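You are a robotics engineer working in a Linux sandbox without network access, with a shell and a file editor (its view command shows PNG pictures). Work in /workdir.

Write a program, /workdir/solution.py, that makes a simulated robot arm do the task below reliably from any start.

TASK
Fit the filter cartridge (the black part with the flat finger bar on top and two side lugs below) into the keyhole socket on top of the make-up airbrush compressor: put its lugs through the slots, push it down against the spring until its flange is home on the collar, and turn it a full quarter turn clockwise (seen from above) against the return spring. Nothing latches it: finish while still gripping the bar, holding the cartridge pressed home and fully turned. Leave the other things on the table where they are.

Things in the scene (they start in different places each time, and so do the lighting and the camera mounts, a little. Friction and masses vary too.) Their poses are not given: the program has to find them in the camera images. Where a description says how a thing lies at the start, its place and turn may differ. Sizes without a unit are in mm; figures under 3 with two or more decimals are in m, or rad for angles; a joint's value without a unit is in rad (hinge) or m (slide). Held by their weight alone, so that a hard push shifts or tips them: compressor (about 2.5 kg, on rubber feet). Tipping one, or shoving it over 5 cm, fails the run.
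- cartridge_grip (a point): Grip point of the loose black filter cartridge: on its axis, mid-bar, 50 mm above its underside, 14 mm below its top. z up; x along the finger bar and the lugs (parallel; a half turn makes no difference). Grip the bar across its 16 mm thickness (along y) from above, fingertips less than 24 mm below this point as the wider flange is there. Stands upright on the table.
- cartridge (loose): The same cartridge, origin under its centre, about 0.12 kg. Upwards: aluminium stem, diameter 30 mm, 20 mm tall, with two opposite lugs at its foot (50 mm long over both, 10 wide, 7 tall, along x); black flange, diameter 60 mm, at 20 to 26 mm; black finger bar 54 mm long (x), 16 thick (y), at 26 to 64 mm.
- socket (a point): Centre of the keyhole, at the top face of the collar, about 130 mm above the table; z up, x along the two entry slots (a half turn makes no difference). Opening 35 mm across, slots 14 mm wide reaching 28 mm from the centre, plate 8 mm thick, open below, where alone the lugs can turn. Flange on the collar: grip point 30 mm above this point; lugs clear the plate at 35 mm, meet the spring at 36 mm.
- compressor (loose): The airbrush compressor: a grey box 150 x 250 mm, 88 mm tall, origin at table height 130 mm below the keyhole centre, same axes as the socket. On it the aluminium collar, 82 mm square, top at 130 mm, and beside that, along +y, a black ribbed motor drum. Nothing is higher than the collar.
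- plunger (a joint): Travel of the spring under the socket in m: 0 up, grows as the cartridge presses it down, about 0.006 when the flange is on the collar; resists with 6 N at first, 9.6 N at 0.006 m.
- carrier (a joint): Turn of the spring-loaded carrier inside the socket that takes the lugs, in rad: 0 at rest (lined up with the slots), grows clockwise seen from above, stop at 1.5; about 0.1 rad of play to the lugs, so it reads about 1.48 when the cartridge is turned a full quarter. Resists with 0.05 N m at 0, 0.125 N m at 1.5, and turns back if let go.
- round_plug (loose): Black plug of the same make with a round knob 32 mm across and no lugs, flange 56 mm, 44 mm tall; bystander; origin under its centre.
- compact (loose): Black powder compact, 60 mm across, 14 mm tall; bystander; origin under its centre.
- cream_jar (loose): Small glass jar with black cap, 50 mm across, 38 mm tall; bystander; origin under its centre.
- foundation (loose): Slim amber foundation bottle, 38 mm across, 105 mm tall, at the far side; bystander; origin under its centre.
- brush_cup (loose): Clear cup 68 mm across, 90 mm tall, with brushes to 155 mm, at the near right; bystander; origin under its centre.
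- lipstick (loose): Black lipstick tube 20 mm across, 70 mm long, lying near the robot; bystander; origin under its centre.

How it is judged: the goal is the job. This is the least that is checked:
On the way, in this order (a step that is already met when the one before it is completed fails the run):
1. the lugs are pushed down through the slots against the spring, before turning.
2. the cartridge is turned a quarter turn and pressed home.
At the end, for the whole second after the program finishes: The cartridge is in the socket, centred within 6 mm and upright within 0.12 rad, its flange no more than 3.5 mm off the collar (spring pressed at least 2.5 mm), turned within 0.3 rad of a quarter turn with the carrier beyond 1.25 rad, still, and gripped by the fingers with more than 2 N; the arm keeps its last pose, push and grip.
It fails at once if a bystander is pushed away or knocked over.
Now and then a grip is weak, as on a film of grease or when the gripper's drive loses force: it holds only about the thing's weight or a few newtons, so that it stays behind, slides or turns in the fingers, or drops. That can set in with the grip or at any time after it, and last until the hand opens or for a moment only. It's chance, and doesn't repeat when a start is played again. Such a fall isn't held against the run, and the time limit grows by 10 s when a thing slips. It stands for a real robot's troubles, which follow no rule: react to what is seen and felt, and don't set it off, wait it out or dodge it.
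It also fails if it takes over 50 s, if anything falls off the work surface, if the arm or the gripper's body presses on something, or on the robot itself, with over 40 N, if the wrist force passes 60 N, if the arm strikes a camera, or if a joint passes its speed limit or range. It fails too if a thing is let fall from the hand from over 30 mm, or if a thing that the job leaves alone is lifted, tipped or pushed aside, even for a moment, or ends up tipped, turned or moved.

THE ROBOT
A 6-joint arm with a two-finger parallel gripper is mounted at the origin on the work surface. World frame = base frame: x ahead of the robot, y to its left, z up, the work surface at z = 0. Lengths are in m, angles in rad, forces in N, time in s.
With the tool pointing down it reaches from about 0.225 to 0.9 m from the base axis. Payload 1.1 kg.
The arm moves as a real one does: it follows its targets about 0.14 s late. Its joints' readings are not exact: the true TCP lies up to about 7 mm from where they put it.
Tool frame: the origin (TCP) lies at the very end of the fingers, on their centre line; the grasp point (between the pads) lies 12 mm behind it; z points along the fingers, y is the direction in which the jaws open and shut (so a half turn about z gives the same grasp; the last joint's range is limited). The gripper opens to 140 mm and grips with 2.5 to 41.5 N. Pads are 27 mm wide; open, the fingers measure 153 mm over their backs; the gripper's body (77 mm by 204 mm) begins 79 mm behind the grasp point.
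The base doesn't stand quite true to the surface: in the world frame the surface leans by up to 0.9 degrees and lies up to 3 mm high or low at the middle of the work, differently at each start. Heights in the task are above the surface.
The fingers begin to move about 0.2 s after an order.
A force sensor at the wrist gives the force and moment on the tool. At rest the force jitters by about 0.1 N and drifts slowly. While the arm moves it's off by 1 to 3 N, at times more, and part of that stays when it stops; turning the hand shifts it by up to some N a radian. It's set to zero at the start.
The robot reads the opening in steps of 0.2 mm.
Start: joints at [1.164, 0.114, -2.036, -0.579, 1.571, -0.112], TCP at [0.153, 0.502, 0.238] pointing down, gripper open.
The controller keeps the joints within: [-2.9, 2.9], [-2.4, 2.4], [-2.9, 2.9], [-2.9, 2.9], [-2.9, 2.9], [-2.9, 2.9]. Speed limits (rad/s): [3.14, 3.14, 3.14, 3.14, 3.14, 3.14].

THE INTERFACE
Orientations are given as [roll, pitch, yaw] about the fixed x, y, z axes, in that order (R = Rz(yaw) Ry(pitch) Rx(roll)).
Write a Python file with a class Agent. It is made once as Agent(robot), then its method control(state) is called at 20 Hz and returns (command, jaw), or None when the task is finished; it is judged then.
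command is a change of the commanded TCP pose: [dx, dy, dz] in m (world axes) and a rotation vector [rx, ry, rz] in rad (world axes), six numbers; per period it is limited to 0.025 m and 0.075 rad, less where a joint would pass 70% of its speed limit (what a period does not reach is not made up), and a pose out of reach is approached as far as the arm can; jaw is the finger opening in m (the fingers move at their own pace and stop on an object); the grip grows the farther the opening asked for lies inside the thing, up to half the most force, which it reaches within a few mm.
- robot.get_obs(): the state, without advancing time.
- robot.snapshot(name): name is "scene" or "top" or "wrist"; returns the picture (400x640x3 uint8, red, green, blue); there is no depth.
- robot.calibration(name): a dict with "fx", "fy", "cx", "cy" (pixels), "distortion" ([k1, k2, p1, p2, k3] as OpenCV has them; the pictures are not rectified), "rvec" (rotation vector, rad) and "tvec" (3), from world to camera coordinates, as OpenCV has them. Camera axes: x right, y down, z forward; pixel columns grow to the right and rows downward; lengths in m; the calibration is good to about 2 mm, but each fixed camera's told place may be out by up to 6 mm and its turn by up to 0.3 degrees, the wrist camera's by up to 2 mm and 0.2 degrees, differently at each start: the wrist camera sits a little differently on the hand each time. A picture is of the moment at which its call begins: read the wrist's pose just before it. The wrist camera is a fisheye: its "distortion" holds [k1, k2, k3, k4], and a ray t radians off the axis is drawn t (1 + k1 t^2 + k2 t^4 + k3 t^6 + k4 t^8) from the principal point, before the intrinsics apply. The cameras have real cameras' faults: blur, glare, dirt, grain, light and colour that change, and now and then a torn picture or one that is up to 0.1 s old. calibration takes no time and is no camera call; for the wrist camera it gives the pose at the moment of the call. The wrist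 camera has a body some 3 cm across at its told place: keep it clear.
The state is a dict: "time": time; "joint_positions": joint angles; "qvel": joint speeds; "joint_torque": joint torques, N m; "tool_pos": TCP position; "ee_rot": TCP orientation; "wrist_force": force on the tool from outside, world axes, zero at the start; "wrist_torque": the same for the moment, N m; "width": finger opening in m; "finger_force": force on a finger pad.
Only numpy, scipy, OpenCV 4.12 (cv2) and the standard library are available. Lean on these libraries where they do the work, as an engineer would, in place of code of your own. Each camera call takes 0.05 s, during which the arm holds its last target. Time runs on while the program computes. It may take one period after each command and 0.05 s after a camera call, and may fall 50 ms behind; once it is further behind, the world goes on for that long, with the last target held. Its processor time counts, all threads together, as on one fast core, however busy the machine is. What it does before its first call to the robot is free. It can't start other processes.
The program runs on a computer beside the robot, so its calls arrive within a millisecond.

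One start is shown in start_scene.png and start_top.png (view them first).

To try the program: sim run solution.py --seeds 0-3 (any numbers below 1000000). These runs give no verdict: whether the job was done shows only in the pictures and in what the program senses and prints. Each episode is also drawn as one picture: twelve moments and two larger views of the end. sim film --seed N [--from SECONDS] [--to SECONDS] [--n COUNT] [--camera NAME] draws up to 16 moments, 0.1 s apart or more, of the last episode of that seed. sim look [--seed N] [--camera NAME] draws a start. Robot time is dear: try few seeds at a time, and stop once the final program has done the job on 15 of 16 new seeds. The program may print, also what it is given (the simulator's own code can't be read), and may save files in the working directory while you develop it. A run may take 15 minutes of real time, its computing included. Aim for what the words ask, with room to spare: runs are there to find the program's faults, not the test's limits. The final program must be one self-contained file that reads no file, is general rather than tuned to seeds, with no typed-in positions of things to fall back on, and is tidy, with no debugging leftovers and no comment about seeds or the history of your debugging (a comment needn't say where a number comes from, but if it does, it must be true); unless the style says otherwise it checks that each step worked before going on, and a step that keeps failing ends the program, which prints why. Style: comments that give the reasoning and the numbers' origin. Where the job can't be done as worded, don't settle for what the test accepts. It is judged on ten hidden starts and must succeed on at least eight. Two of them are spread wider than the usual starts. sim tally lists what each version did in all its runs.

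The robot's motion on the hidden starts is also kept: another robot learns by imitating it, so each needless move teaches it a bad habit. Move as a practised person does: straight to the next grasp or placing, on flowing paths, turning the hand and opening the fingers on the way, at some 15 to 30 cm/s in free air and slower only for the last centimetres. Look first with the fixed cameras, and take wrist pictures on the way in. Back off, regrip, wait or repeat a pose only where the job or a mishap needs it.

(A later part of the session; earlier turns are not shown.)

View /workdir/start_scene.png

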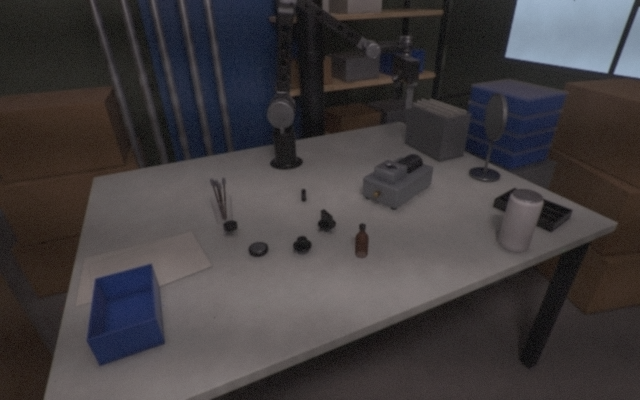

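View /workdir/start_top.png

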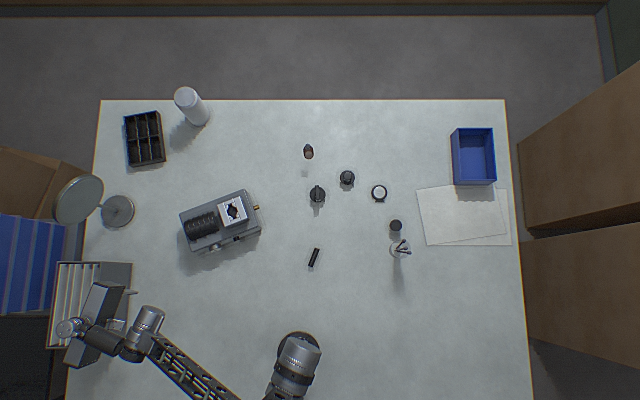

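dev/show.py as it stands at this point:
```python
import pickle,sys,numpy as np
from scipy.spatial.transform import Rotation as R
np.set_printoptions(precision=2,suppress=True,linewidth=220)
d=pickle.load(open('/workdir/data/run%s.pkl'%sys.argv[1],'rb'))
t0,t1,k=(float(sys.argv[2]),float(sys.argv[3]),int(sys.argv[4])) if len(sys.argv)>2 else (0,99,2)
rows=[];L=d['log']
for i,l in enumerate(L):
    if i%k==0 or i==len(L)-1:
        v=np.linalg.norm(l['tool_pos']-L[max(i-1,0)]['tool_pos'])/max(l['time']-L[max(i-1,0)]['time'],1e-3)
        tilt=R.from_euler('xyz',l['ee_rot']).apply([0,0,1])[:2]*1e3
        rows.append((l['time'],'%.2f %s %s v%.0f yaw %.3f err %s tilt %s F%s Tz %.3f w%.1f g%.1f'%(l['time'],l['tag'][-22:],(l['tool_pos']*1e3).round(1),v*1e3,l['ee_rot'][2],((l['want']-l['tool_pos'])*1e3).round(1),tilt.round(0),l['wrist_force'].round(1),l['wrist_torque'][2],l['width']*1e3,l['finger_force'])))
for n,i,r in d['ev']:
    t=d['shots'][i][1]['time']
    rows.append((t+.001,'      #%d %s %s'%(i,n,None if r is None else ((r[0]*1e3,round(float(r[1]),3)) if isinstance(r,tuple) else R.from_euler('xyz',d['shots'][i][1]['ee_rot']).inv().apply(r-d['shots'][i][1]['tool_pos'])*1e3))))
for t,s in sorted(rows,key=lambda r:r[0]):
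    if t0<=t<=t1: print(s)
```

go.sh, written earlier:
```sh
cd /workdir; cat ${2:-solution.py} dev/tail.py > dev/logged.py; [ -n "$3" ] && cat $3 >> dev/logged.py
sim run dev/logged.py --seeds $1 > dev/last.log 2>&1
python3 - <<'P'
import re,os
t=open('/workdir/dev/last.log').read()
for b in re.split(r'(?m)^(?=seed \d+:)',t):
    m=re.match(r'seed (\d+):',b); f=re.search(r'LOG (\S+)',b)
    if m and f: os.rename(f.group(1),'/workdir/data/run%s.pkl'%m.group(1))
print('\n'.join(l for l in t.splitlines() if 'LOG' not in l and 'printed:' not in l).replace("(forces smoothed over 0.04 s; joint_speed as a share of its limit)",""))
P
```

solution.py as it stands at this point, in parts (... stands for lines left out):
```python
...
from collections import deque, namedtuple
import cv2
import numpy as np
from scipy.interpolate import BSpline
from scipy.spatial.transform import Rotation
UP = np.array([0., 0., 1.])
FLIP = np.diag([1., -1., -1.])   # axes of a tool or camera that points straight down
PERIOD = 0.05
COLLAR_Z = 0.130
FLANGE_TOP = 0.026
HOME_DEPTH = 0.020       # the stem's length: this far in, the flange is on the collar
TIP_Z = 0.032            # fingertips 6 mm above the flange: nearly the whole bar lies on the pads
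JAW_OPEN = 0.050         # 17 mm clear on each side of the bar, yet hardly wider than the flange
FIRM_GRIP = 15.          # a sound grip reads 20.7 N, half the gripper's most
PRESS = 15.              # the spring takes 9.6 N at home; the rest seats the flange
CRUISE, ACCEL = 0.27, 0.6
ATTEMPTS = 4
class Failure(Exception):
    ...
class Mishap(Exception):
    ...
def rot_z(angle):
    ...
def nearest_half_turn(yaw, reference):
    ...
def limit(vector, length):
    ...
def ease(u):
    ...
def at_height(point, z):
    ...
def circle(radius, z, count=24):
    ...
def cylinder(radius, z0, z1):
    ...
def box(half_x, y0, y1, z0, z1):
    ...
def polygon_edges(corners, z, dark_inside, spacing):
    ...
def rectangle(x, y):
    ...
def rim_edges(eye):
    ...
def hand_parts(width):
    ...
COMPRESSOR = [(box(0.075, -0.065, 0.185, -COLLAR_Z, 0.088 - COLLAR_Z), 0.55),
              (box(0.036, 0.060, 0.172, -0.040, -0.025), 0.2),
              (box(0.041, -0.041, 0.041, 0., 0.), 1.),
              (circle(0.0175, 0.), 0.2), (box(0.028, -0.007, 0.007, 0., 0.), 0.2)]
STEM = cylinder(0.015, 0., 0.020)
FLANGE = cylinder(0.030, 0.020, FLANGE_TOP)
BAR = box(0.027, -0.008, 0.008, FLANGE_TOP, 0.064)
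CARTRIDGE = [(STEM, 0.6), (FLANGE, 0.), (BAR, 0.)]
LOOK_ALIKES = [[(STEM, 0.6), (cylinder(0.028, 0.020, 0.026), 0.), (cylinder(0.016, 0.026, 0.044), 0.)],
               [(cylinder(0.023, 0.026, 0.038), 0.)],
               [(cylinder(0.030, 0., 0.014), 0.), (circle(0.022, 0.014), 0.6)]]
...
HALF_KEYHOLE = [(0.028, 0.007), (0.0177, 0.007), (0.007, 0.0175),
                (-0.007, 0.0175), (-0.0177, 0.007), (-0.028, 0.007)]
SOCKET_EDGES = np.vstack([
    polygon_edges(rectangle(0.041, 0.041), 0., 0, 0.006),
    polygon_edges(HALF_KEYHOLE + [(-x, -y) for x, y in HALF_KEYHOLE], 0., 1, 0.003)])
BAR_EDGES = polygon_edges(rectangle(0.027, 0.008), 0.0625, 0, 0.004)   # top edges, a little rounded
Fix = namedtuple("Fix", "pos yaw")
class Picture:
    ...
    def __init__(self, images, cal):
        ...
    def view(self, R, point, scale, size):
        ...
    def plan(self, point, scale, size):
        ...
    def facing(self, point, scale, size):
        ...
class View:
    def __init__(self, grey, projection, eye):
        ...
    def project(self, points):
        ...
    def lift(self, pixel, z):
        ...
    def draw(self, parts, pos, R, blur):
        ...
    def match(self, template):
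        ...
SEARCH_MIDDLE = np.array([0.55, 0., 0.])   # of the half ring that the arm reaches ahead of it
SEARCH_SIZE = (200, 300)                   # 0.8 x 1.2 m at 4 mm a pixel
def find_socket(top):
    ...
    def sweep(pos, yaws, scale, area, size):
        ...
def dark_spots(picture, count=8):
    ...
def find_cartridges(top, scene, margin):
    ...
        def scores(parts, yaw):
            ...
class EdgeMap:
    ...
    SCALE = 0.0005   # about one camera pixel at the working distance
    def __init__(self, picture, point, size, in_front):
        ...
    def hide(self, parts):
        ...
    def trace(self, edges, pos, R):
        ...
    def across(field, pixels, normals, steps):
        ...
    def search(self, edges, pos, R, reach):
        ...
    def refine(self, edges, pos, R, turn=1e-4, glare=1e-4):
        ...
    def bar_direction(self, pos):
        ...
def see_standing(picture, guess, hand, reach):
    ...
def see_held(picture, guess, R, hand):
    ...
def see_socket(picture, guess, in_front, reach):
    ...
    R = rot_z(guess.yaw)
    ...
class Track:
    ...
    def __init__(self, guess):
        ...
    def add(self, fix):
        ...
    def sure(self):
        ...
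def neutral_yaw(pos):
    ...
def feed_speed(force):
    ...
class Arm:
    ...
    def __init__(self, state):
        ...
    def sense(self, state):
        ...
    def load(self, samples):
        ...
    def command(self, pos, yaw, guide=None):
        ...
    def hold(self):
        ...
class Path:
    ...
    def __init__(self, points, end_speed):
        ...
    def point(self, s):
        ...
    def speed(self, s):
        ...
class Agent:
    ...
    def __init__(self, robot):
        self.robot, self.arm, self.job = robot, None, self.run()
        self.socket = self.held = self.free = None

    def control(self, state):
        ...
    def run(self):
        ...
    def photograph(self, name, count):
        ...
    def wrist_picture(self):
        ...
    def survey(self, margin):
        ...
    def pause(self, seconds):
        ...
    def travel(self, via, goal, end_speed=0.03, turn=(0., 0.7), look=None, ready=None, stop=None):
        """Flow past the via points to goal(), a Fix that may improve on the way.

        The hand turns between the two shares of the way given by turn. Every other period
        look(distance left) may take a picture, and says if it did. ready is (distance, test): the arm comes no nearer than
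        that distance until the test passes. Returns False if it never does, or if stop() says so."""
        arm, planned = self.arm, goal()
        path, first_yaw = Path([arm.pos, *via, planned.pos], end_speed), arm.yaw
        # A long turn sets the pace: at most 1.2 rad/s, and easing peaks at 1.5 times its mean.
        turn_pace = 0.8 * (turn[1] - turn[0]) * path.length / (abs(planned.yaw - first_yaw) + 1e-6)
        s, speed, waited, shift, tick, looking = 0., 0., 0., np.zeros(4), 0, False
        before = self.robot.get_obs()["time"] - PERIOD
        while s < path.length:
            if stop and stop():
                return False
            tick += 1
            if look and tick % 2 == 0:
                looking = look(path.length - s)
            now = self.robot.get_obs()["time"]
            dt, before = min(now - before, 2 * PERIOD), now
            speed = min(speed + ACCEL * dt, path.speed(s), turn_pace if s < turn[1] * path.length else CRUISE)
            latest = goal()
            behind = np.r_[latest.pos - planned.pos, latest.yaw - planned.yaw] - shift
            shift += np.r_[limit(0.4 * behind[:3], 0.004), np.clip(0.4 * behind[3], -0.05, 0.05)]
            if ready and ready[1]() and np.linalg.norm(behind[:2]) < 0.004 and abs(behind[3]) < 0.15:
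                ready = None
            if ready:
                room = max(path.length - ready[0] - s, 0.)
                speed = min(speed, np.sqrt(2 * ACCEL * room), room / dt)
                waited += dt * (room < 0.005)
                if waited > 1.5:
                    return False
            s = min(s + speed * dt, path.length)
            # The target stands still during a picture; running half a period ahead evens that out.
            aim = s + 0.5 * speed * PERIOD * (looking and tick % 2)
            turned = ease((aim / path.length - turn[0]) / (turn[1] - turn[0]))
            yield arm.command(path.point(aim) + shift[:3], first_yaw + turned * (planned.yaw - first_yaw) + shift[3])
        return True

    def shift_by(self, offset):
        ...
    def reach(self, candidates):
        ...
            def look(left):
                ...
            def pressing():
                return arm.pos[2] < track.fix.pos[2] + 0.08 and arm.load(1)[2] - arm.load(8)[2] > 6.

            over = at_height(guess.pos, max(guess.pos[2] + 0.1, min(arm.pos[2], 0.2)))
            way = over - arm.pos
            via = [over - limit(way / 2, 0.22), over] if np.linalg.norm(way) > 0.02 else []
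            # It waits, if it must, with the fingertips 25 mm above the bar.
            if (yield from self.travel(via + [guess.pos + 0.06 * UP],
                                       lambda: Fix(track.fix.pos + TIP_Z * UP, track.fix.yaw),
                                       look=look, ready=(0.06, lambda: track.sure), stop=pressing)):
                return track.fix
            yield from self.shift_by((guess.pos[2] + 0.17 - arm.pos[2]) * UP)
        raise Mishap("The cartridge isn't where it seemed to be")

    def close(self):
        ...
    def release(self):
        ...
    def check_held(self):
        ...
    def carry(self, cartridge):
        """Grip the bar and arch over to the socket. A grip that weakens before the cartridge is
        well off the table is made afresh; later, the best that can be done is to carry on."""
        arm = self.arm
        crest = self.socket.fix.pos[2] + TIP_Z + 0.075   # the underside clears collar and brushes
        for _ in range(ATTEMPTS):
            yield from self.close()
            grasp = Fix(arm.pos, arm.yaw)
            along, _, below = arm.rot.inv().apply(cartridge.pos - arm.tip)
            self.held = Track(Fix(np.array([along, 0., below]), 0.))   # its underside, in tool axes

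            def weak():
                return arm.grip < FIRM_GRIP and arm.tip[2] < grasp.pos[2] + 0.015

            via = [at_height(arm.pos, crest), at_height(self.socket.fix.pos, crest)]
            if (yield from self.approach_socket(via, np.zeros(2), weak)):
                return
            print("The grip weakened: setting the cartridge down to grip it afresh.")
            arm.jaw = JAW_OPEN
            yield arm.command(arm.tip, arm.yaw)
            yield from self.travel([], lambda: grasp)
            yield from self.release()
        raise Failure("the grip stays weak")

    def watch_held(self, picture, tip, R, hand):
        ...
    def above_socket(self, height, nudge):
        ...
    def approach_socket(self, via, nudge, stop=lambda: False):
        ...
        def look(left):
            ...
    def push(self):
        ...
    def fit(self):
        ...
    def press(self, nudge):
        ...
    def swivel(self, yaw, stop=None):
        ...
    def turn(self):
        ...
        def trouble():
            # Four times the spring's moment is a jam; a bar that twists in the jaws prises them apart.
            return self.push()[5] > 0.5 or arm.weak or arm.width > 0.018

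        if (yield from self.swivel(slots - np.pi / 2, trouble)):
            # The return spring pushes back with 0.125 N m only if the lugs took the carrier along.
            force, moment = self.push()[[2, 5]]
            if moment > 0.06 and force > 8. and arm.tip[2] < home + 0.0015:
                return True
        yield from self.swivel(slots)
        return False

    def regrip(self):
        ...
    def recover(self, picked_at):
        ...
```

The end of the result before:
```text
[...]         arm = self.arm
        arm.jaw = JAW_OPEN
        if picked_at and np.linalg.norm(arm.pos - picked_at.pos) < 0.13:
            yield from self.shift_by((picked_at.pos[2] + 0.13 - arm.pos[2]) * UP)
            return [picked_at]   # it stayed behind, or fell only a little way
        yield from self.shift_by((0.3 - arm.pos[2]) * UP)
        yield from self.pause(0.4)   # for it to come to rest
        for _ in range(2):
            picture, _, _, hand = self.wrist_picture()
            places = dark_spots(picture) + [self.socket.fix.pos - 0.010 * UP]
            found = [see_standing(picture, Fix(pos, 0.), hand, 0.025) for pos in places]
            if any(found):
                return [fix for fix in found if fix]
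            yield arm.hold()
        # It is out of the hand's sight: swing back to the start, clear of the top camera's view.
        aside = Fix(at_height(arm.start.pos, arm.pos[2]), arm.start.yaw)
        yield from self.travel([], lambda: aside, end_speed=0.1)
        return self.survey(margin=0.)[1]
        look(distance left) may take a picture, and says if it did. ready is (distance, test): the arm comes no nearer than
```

```bash
cd /workdir; python3 - <<'E'
s=open('solution.py').read()
def rep(a,b):
    global s
    assert s.count(a)==1,(s.count(a),a); s=s.replace(a,b)
rep('''        look(distance left) may take a picture, and says if it did. ready is (distance, test): the arm comes no nearer than
        that distance until the test passes. Returns False if it never does, or if stop() says so."""''','''        look(distance left) may take a picture, and says if it did. ready is (distance, test): the
        arm comes no nearer than that distance until the test passes. Returns False if it never
        does, or if stop() says so."""''')
rep('''                return track.fix
            yield from self.shift_by((guess''','''                return track.fix
            if track.sure and arm.tip[2] < track.fix.pos[2] + 0.045:   # well astride: that was the flange
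                yield arm.command(at_height(arm.pos, arm.tip[2] + 0.003), arm.yaw)
                return track.fix
            yield from self.shift_by((guess''')
rep('''            if moment > 0.06 and force > 8. and arm.tip[2] < home + 0.0015:
''','''            if moment > 0.06 and force > 8. and arm.tip[2] < home + 0.0015:
                turned = (slots - arm.rot.as_euler("xyz")[2]) % np.pi
                print(f"Fitted: turned {turned:.2f} rad against {moment:.2f} N m, pressed with {force:.0f} N, "
                      f"gripped with {arm.grip:.0f} N.")
''')
rep('''        self.socket = self.held = self.free = None
''','''        self.socket = None   # Track of the keyhole, in the world
        self.held = None     # Track of the held cartridge's underside, in tool axes
        self.free = None     # the wrist's load just before the cartridge enters
''')
rep("below]), 0.))   # its underside, in tool axes","below]), 0.))")
open('solution.py','w').write(s)
E
cat > dev/ends.py <<'E'
import cv2,numpy as np,sys,re
f=re.findall(r'picture: (\S+)',open(sys.argv[1]).read())
T=[]
for p in f:
    im=cv2.imread(p); a=cv2.resize(im[675:],None,fx=.75,fy=.75,interpolation=cv2.INTER_AREA); cv2.putText(a,p.split('_')[-1],(10,40),0,.8,(0,255,255),2); T.append(a)
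if len(T)%2: T.append(T[0]*0)
cv2.imwrite('pics/ends.png',np.vstack([np.hstack(T[i:i+2]) for i in range(0,len(T),2)]))
E
sim run solution.py --seeds 100-107 > dev/f1.log 2>&1; grep -v "drawn\|printed" dev/f1.log | sed 's/(forces.*limit)//'; python3 dev/ends.py dev/f1.log
```

View /workdir/pics/ends.png

```text
seed 100: ran (14.63 s, 0.08 s of it while the program computed)
  peaks : {'wrist_N': 15.89, 'joint_speed': 0.51}
    Fitted: turned 1.57 rad against 0.16 N m, pressed with 16 N, gripped with 21 N.
seed 101: ran (13.17 s, 0.07 s of it while the program computed)
  peaks : {'wrist_N': 15.72, 'joint_speed': 0.42}
    Fitted: turned 1.57 rad against 0.17 N m, pressed with 15 N, gripped with 21 N.
seed 102: ran (13.73 s, 0.08 s of it while the program computed)
  peaks : {'wrist_N': 20.73, 'joint_speed': 0.42}
    Fitted: turned 1.57 rad against 0.19 N m, pressed with 20 N, gripped with 21 N.
seed 103: ran (13.93 s, 0.08 s of it while the program computed)
  peaks : {'wrist_N': 15.87, 'joint_speed': 0.42}
    Fitted: turned 1.57 rad against 0.16 N m, pressed with 15 N, gripped with 21 N.
seed 104: ran (16.32 s, 0.07 s of it while the program computed)
  peaks : {'wrist_N': 15.42, 'joint_speed': 0.42}
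    Fitted: turned 1.57 rad against 0.18 N m, pressed with 16 N, gripped with 21 N.
seed 105: ran (13.13 s, 0.08 s of it while the program computed)
  peaks : {'wrist_N': 16.43, 'joint_speed': 0.49}
    Fitted: turned 1.57 rad against 0.17 N m, pressed with 15 N, gripped with 21 N.
seed 106: ran (13.13 s, 0.08 s of it while the program computed)
  peaks : {'wrist_N': 16.11, 'joint_speed': 0.42}
    Fitted: turned 1.57 rad against 0.16 N m, pressed with 15 N, gripped with 21 N.
seed 107: ran (13.77 s, 0.07 s of it while the program computed)
  peaks : {'wrist_N': 17.98, 'joint_speed': 0.41}
    Fitted: turned 1.57 rad against 0.16 N m, pressed with 16 N, gripped with 21 N.
8 run
```

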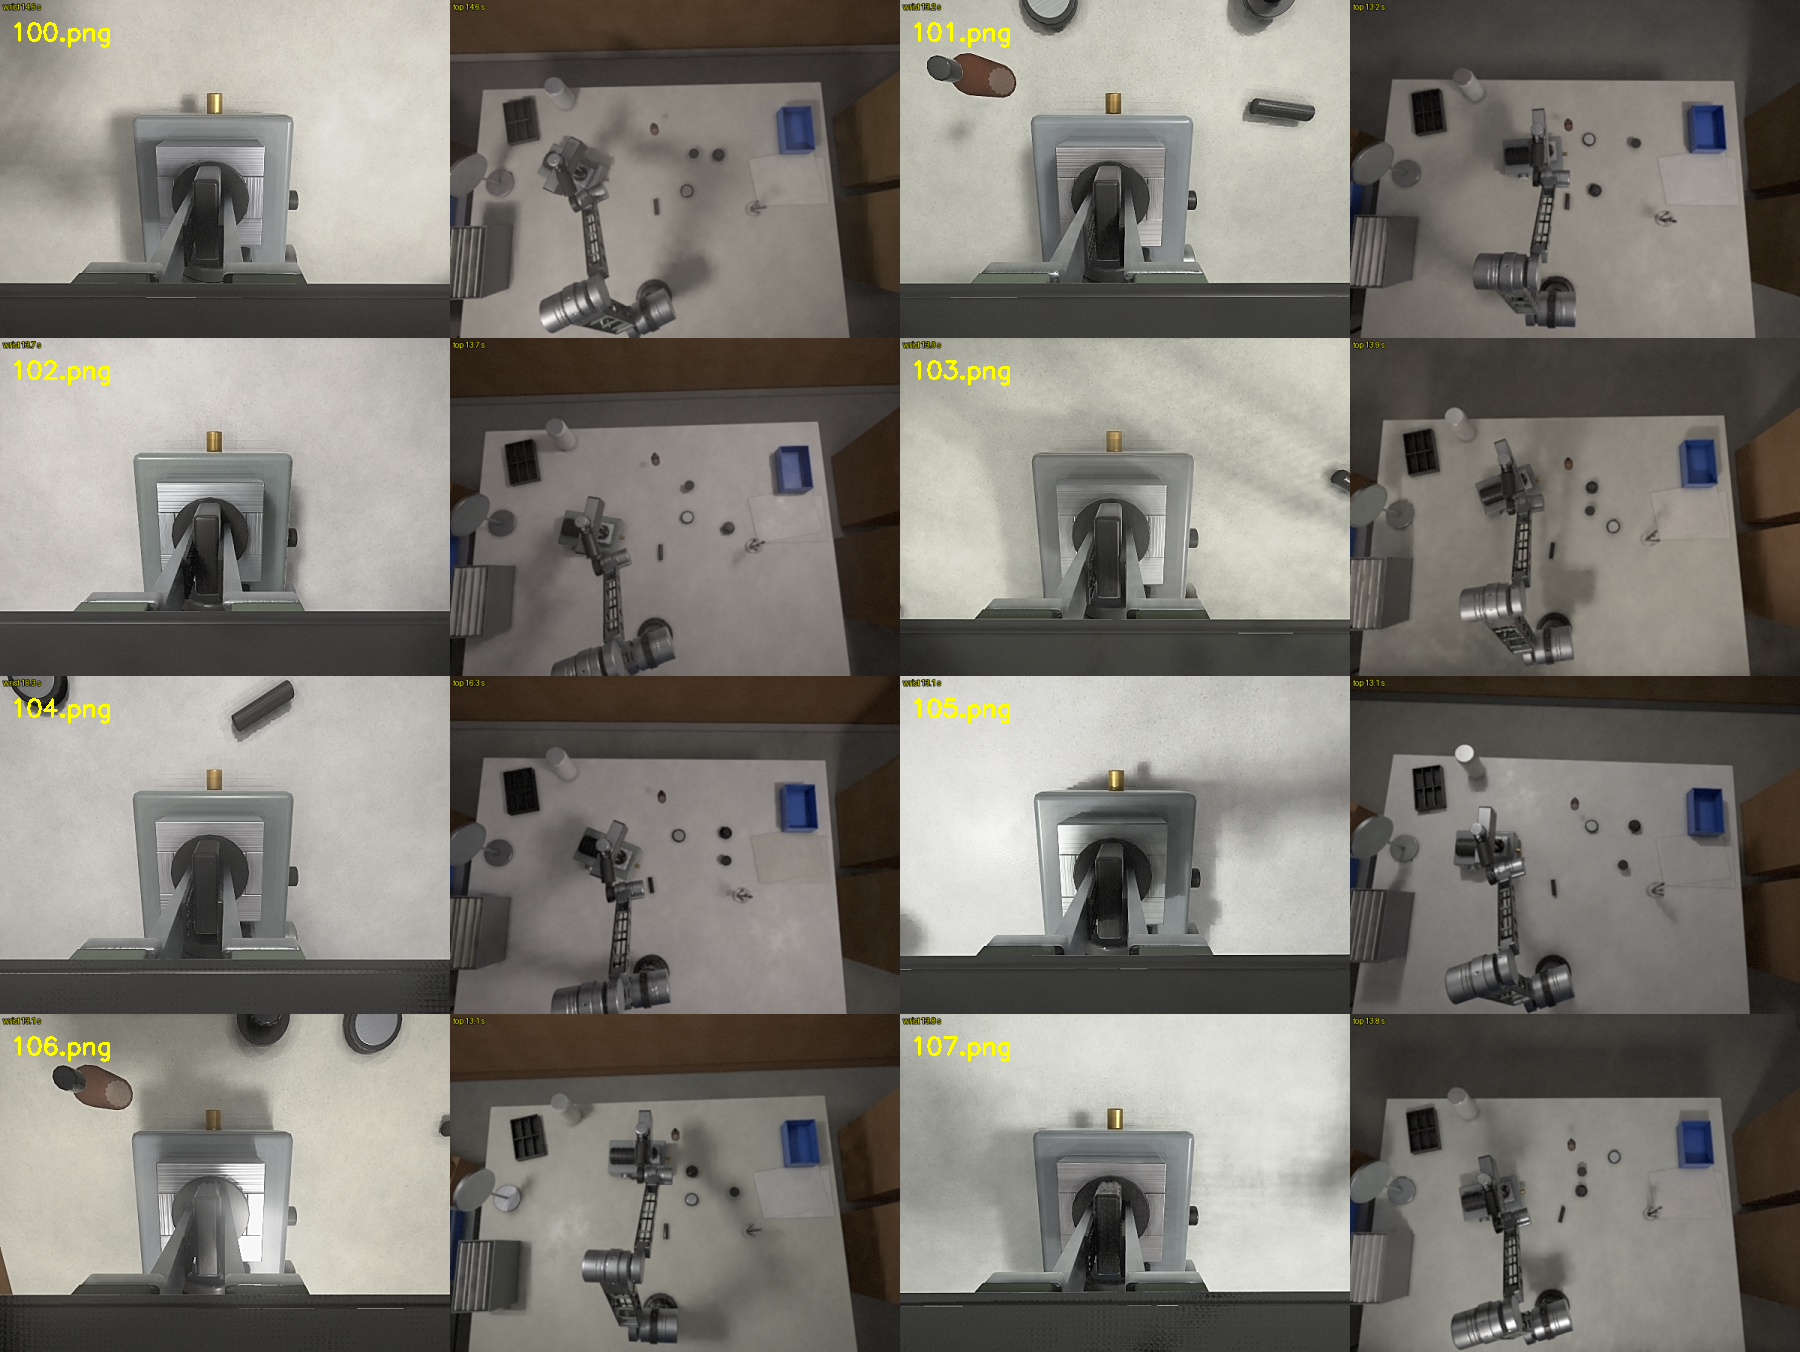

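```bash
cd /workdir; bash dev/go.sh 104; python3 dev/show.py 104 0 13 4
```

```text
seed 104: ran (16.33 s, 0.08 s of it while the program computed)
  peaks : {'wrist_N': 16.2, 'joint_speed': 0.42}
    Fitted: turned 1.57 rad against 0.17 N m, pressed with 16 N, gripped with 21 N.
seed 104 drawn, picture: /workdir/pics/film_59_104.png
1 run
0.00  [152.2 501.6 237.4] v0 yaw 1.276 err [0. 0. 0.] tilt [-1. -3.] F[0. 0. 0.] Tz 0.000 w139.6 g0.0
0.48 reach/travel [152.7 501.2 237.6] v15 yaw 1.277 err [  6.8 -12.6  -1.1] tilt [0. 1.] F[-0.   0.8  0. ] Tz -0.001 w139.6 g0.0
0.68 reach/travel [161.3 486.1 236.9] v131 yaw 1.266 err [ 14.6 -26.6  -2.4] tilt [1. 2.] F[-0.8 -1.  -0.8] Tz -0.009 w116.0 g0.0
0.88 reach/travel [177.9 457.3 235.5] v173 yaw 1.208 err [ 15.  -27.9  -3.1] tilt [2. 3.] F[-1.2 -1.8  0.7] Tz -0.016 w72.7 g0.0
1.08 reach/travel [195.  427.2 233.5] v173 yaw 1.100 err [ 14.8 -27.9  -3.2] tilt [2. 3.] F[-0.6  0.4 -1.3] Tz -0.006 w50.5 g0.0
1.28 reach/travel [211.8 397.1 231.4] v173 yaw 0.951 err [ 14.9 -27.9  -3.2] tilt [2. 3.] F[-1.1 -0.2 -0.8] Tz 0.013 w50.1 g0.0
1.48 reach/travel [228.7 367.1 229.3] v172 yaw 0.768 err [ 15.  -27.9  -3.2] tilt [2. 3.] F[-1.1 -1.3  0.3] Tz -0.002 w50.1 g0.0
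1.68 reach/travel [245.6 337.  227.2] v173 yaw 0.558 err [ 15.1 -28.   -3.2] tilt [3. 2.] F[ 1.5 -0.1  0.6] Tz 0.000 w50.1 g0.0
1.88 reach/travel [262.4 306.9 225.2] v173 yaw 0.331 err [ 15.2 -28.   -3.2] tilt [3. 2.] F[ 0.4 -1.2  0.8] Tz 0.012 w50.1 g0.0
2.08 reach/travel [279.3 276.8 223.1] v173 yaw 0.094 err [ 15.2 -28.   -3.2] tilt [3. 1.] F[-0.6 -2.  -2.2] Tz -0.004 w50.1 g0.0
2.28 reach/travel [296.2 246.8 221. ] v173 yaw -0.144 err [ 15.3 -28.   -3.2] tilt [3. 1.] F[-1.3 -0.8  0.1] Tz 0.004 w50.1 g0.0
2.48 reach/travel [313.1 216.7 218.9] v173 yaw -0.376 err [ 15.3 -28.1  -3.2] tilt [3. 0.] F[ 1.2 -0.5  1.1] Tz -0.005 w50.1 g0.0
2.68 reach/travel [330.  186.6 217.1] v173 yaw -0.594 err [ 15.4 -28.1  -3.5] tilt [ 4. -0.] F[ 0.4 -1.  -0.8] Tz 0.004 w50.1 g0.0
2.88 reach/travel [346.7 156.5 215.2] v172 yaw -0.788 err [ 15.6 -28.1  -3.7] tilt [ 4. -1.] F[ 0.6 -0.5  0.3] Tz 0.015 w50.1 g0.0
3.08 reach/travel [362.7 126.3 212.2] v172 yaw -0.951 err [ 16.6 -28.   -2.8] tilt [ 2. -1.] F[-1.6 -1.2 -1.1] Tz 0.005 w50.1 g0.0
3.28 reach/travel [379.6  96.3 210.2] v172 yaw -1.075 err [ 20.8 -35.6  -3.4] tilt [ 1. -2.] F[-0.4  0.5 -0.5] Tz -0.002 w50.1 g0.0
      #4 see_standing None
      #5 see_standing None
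3.58 reach/travel [404.7  52.1 207. ] v165 yaw -1.170 err [ 29.3 -46.7 -11.2] tilt [ 1. -2.] F[ 0.9 -0.1 -1.7] Tz 0.008 w50.1 g0.0
      #6 see_standing (array([464.99, -42.96,  -1.36]), -2.558)
      #7 see_standing None
3.88 reach/travel [442.4  -7.3 189.9] v260 yaw -1.274 err [ 20.2 -31.9 -37.6] tilt [ 3. -2.] F[0.2 0.8 2. ] Tz -0.005 w50.1 g0.0
      #8 see_standing (array([465.41, -42.38,  -1.09]), -2.709)
      #9 see_standing (array([465.63, -41.88,  -0.14]), -2.544)
4.18 reach/travel [464.3 -40.8 142.5] v177 yaw -1.472 err [  1.   -1.5 -45.5] tilt [ 2. -3.] F[-3.2  0.9  0.4] Tz 0.019 w50.1 g0.0
      #10 see_standing (array([466.  , -41.64,  -0.46]), -2.543)
      #11 see_standing (array([466.36, -41.71,  -0.5 ]), -2.536)
4.48 reach/travel [464.3 -42.1  94.3] v85 yaw -1.671 err [ 1.7  0.3 -2.8] tilt [-4. -1.] F[-0.1 -1.1 -1.7] Tz 0.013 w50.1 g0.0
      #12 see_standing (array([466.72, -41.86,  -0.46]), -2.54)
      #13 see_standing (array([467.06, -41.98,  -0.57]), -2.537)
4.78 reach/travel [465.5 -42.2  93.1] v1 yaw -1.872 err [ 1.2  0.3 -1.6] tilt [-0. -1.] F[-0.5  0.1  1.6] Tz 0.017 w50.1 g0.0
      #14 see_standing (array([467.35, -42.13,  -0.63]), -2.543)
      #15 see_standing (array([467.71, -42.32,  -0.61]), -2.561)
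5.08 reach/travel [466.5 -42.2  93.2] v4 yaw -2.072 err [ 0.9  0.1 -1.8] tilt [ 1. -1.] F[-0.4 -0.2  0.2] Tz 0.011 w50.1 g0.0
      #16 see_standing (array([467.88, -42.57,  -0.55]), -2.545)
      #17 see_standing (array([468.1 , -42.85,  -0.37]), -2.565)
5.38 reach/travel [467.4 -42.3  93.2] v2 yaw -2.272 err [ 0.5 -0.3 -1.8] tilt [ 1. -0.] F[-0.6 -0.4 -0.9] Tz 0.029 w50.1 g0.0
      #18 see_standing (array([468.3 , -43.17,  -0.63]), -2.553)
      #19 see_standing (array([468.53, -43.46,  -0.77]), -2.549)
5.68 reach/travel [468.6 -42.5  90.9] v32 yaw -2.466 err [ -0.3  -0.7 -28.6] tilt [2. 0.] F[-0.8 -0.4  0.7] Tz 0.001 w50.1 g0.0
      #20 see_standing (array([468.69, -43.71,  -0.66]), -2.547)
5.93 reach/travel [469.2 -43.   63.3] v130 yaw -2.536 err [ -0.7  -0.4 -17.7] tilt [0. 0.] F[-0.3  1.3 -0.4] Tz 0.010 w50.1 g0.0
6.13 reach/travel [468.6 -43.   46.8] v66 yaw -2.548 err [ -0.1  -0.4 -11.6] tilt [-2.  1.] F[ 0.1 -0.5 -0.5] Tz 0.015 w50.1 g0.0
6.33 carry/close [468.5 -43.   36.3] v44 yaw -2.550 err [-0.  -0.5 -4.9] tilt [-1.  1.] F[ 0.1 -0.3 -0.4] Tz 0.009 w50.1 g0.0
6.53 carry/close [468.4 -43.   32.7] v3 yaw -2.550 err [ 0.1 -0.5 -1.3] tilt [-1.  1.] F[-0.5  0.1  0.2] Tz 0.001 w50.1 g0.0
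6.73 carry/close [468.7 -43.1  32.8] v1 yaw -2.550 err [-0.2 -0.3 -1.5] tilt [0. 0.] F[-1.3 -0.9  3.3] Tz 0.074 w15.8 g9.9
      #21 see_held None
      #21 see_held [ 0.63 -1.05 32.17]
6.98 approach_socket/travel [468.4 -43.1  32.8] v3 yaw -2.550 err [-0.3 -0.8 12.5] tilt [-0.  0.] F[-0.2  0.3 -0.9] Tz 0.013 w15.8 g20.7
      #22 see_held [ 0.65 -1.01 32.05]
      #23 see_held [ 0.66 -1.05 32.11]
7.28 approach_socket/travel [467.3 -43.5  53.2] v84 yaw -2.550 err [ 0.6  0.  14.6] tilt [-1.  0.] F[-1.5  0.4 -2.4] Tz 0.023 w15.8 g20.7
7.48 approach_socket/travel [468.2 -43.7  68.9] v81 yaw -2.550 err [-0.4  1.  12.2] tilt [ 1. -0.] F[ 0.4  0.3 -0.5] Tz 0.020 w15.8 g20.7
7.68 approach_socket/travel [468.1 -43.6  83.5] v75 yaw -2.551 err [-0.3  2.  12.9] tilt [ 0. -0.] F[-0.2 -1.  -1.6] Tz 0.008 w15.8 g20.7
7.88 approach_socket/travel [468.  -41.8  98.8] v77 yaw -2.530 err [-0.3  1.8 12.8] tilt [ 0. -0.] F[ 0.7  0.3 -1. ] Tz 0.013 w15.8 g20.7
8.08 approach_socket/travel [467.8 -39.6 114. ] v77 yaw -2.455 err [-0.2  1.8 12.8] tilt [ 0. -0.] F[-0.9 -0.9 -0.7] Tz 0.013 w15.8 g20.7
8.28 approach_socket/travel [467.6 -37.5 129.2] v76 yaw -2.328 err [-0.1  2.3 12.7] tilt [ 0. -0.] F[-1.2  0.4 -1.1] Tz 0.018 w15.8 g20.7
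8.48 approach_socket/travel [467.4 -34.9 144.2] v76 yaw -2.159 err [-0.1  3.2 12.6] tilt [ 0. -0.] F[-0.  -0.7 -2.5] Tz 0.009 w15.8 g20.7
8.68 approach_socket/travel [467.2 -31.5 159.1] v76 yaw -1.957 err [-0.1  4.1 12.4] tilt [ 1. -1.] F[-0.5 -0.3 -0.6] Tz 0.013 w15.8 g20.7
8.88 approach_socket/travel [467.  -27.2 173.7] v76 yaw -1.733 err [-0.1  5.2 12.1] tilt [ 1. -1.] F[ 0.2 -0.  -1.9] Tz 0.006 w15.8 g20.7
9.08 approach_socket/travel [466.7 -21.6 188. ] v76 yaw -1.497 err [-0.2  6.5 11.5] tilt [ 2. -1.] F[ 1.  -0.5 -2.8] Tz 0.003 w15.8 g20.7
9.28 approach_socket/travel [466.3 -14.6 201.5] v76 yaw -1.258 err [-0.2  8.2 10.5] tilt [ 2. -1.] F[1.  2.1 0.4] Tz 0.010 w15.8 g20.7
      #24 see_held [ 0.91 -1.13 31.43]
      #24 see_socket None
9.53 approach_socket/travel [465.9  -3.7 216.6] v71 yaw -0.986 err [-0.6 12.9  9.4] tilt [ 4. -1.] F[-0.1 -0.  -1. ] Tz 0.001 w15.8 g20.7
      #25 see_held [ 0.91 -1.12 31.42]
      #25 see_socket None
      #26 see_held [ 0.91 -1.12 31.47]
      #26 see_socket (array([468.65, 129.13, 134.7 ]), -0.375)
9.83 approach_socket/travel [464.7  15.  230.3] v81 yaw -0.703 err [ 4.8 14.8  6.7] tilt [ 4. -1.] F[ 0.1  0.1 -0.9] Tz 0.004 w15.8 g20.7
      #27 see_held [ 0.87 -1.1  31.69]
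      #27 see_socket (array([465.17, 130.33, 137.44]), -0.353)
      #28 see_held [ 0.9  -1.11 31.69]
      #28 see_socket (array([467.9 , 128.74, 135.25]), -0.382)
10.13 approach_socket/travel [468.8  36.8 240.6] v86 yaw -0.470 err [ 1.3 15.8 -0.4] tilt [ 4. -0.] F[-0.8  0.  -0.9] Tz 0.022 w15.8 g20.7
      #29 see_held [ 0.92 -1.11 31.62]
      #29 see_socket (array([467.49, 128.55, 135.58]), -0.382)
      #30 see_held [ 0.94 -1.07 31.5 ]
      #30 see_socket (array([467.04, 129.38, 133.72]), -0.386)
10.43 approach_socket/travel [469.7  59.3 241.3] v79 yaw -0.382 err [-0.5 18.1 -2.5] tilt [4. 0.] F[ 0.5 -0.1 -1.7] Tz 0.001 w15.8 g20.7
      #31 see_held [ 1.03 -1.1  31.11]
      #31 see_socket (array([466.85, 129.5 , 133.4 ]), -0.387)
      #32 see_held [ 0.91 -1.07 31.52]
      #32 see_socket (array([466.54, 129.76, 132.35]), -0.386)
10.73 approach_socket/travel [468.3  95.2 237. ] v181 yaw -0.382 err [ -2.4  32.  -16.7] tilt [5. 1.] F[-0.2 -0.2 -0.4] Tz 0.008 w15.8 g20.7
      #33 see_held [ 0.88 -1.06 31.6 ]
      #33 see_socket (array([466.63, 129.18, 134.52]), -0.386)
      #34 see_held [ 0.87 -1.14 31.9 ]
      #34 see_socket (array([466.48, 129.24, 134.46]), -0.387)
11.03 approach_socket/travel [466.6 128.3 212.7] v115 yaw -0.383 err [ -1.1   0.5 -21.5] tilt [6. 1.] F[-0.8  0.1 -1. ] Tz -0.007 w15.8 g20.7
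      #35 see_held [ 0.95 -1.08 31.55]
      #35 see_socket (array([466.47, 129.15, 134.03]), -0.388)
11.28 approach_socket/travel [465.6 128.6 189.9] v69 yaw -0.386 err [ -0.3  -0.1 -11.1] tilt [3. 0.] F[ 0.8 -0.9 -0.4] Tz 0.005 w15.8 g20.7
11.48 fit/press [465.4 128.6 179.5] v38 yaw -0.386 err [-0.1 -0.1 -7. ] tilt [2. 0.] F[-0.4 -0.2 -1.6] Tz -0.018 w15.8 g20.7
11.68 fit/press [465.4 128.6 173.4] v28 yaw -0.386 err [-0.1 -0.1 -6.9] tilt [2. 0.] F[-0.3 -0.  -0.9] Tz 0.002 w15.8 g20.7
11.88 fit/press [465.2 128.6 167.2] v31 yaw -0.386 err [ 0.1 -0.  -6.7] tilt [ 1. -0.] F[-0.6 -0.2 -1.4] Tz 0.005 w15.8 g20.7
12.08 fit/press [465.2 128.4 161.1] v30 yaw -0.387 err [ 0.1  0.1 -6.6] tilt [-0. -0.] F[-1.  -0.  -1.5] Tz 0.004 w15.8 g20.7
12.28 fit/press [465.3 128.2 155.1] v30 yaw -0.387 err [ 0.   0.3 -6.6] tilt [-0. -0.] F[ 0.1 -0.2 -1.3] Tz 0.003 w15.8 g20.7
12.48 fit/press [466.  128.4 149.7] v22 yaw -0.387 err [-0.7  0.1 -6.9] tilt [2. 0.] F[-1.7 -0.4  4.2] Tz 0.007 w15.8 g20.7
12.68 fit/press [466.8 128.6 145.6] v19 yaw -0.387 err [-1.6 -0.  -5.3] tilt [4. 1.] F[-0.9 -0.   5.9] Tz 0.010 w15.8 g20.7
12.88 fit/press [467.5 128.7 144.4] v5 yaw -0.387 err [-2.3 -0.2 -5. ] tilt [7. 1.] F[-3.3 -1.1 12.9] Tz 0.050 w15.8 g20.7
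```

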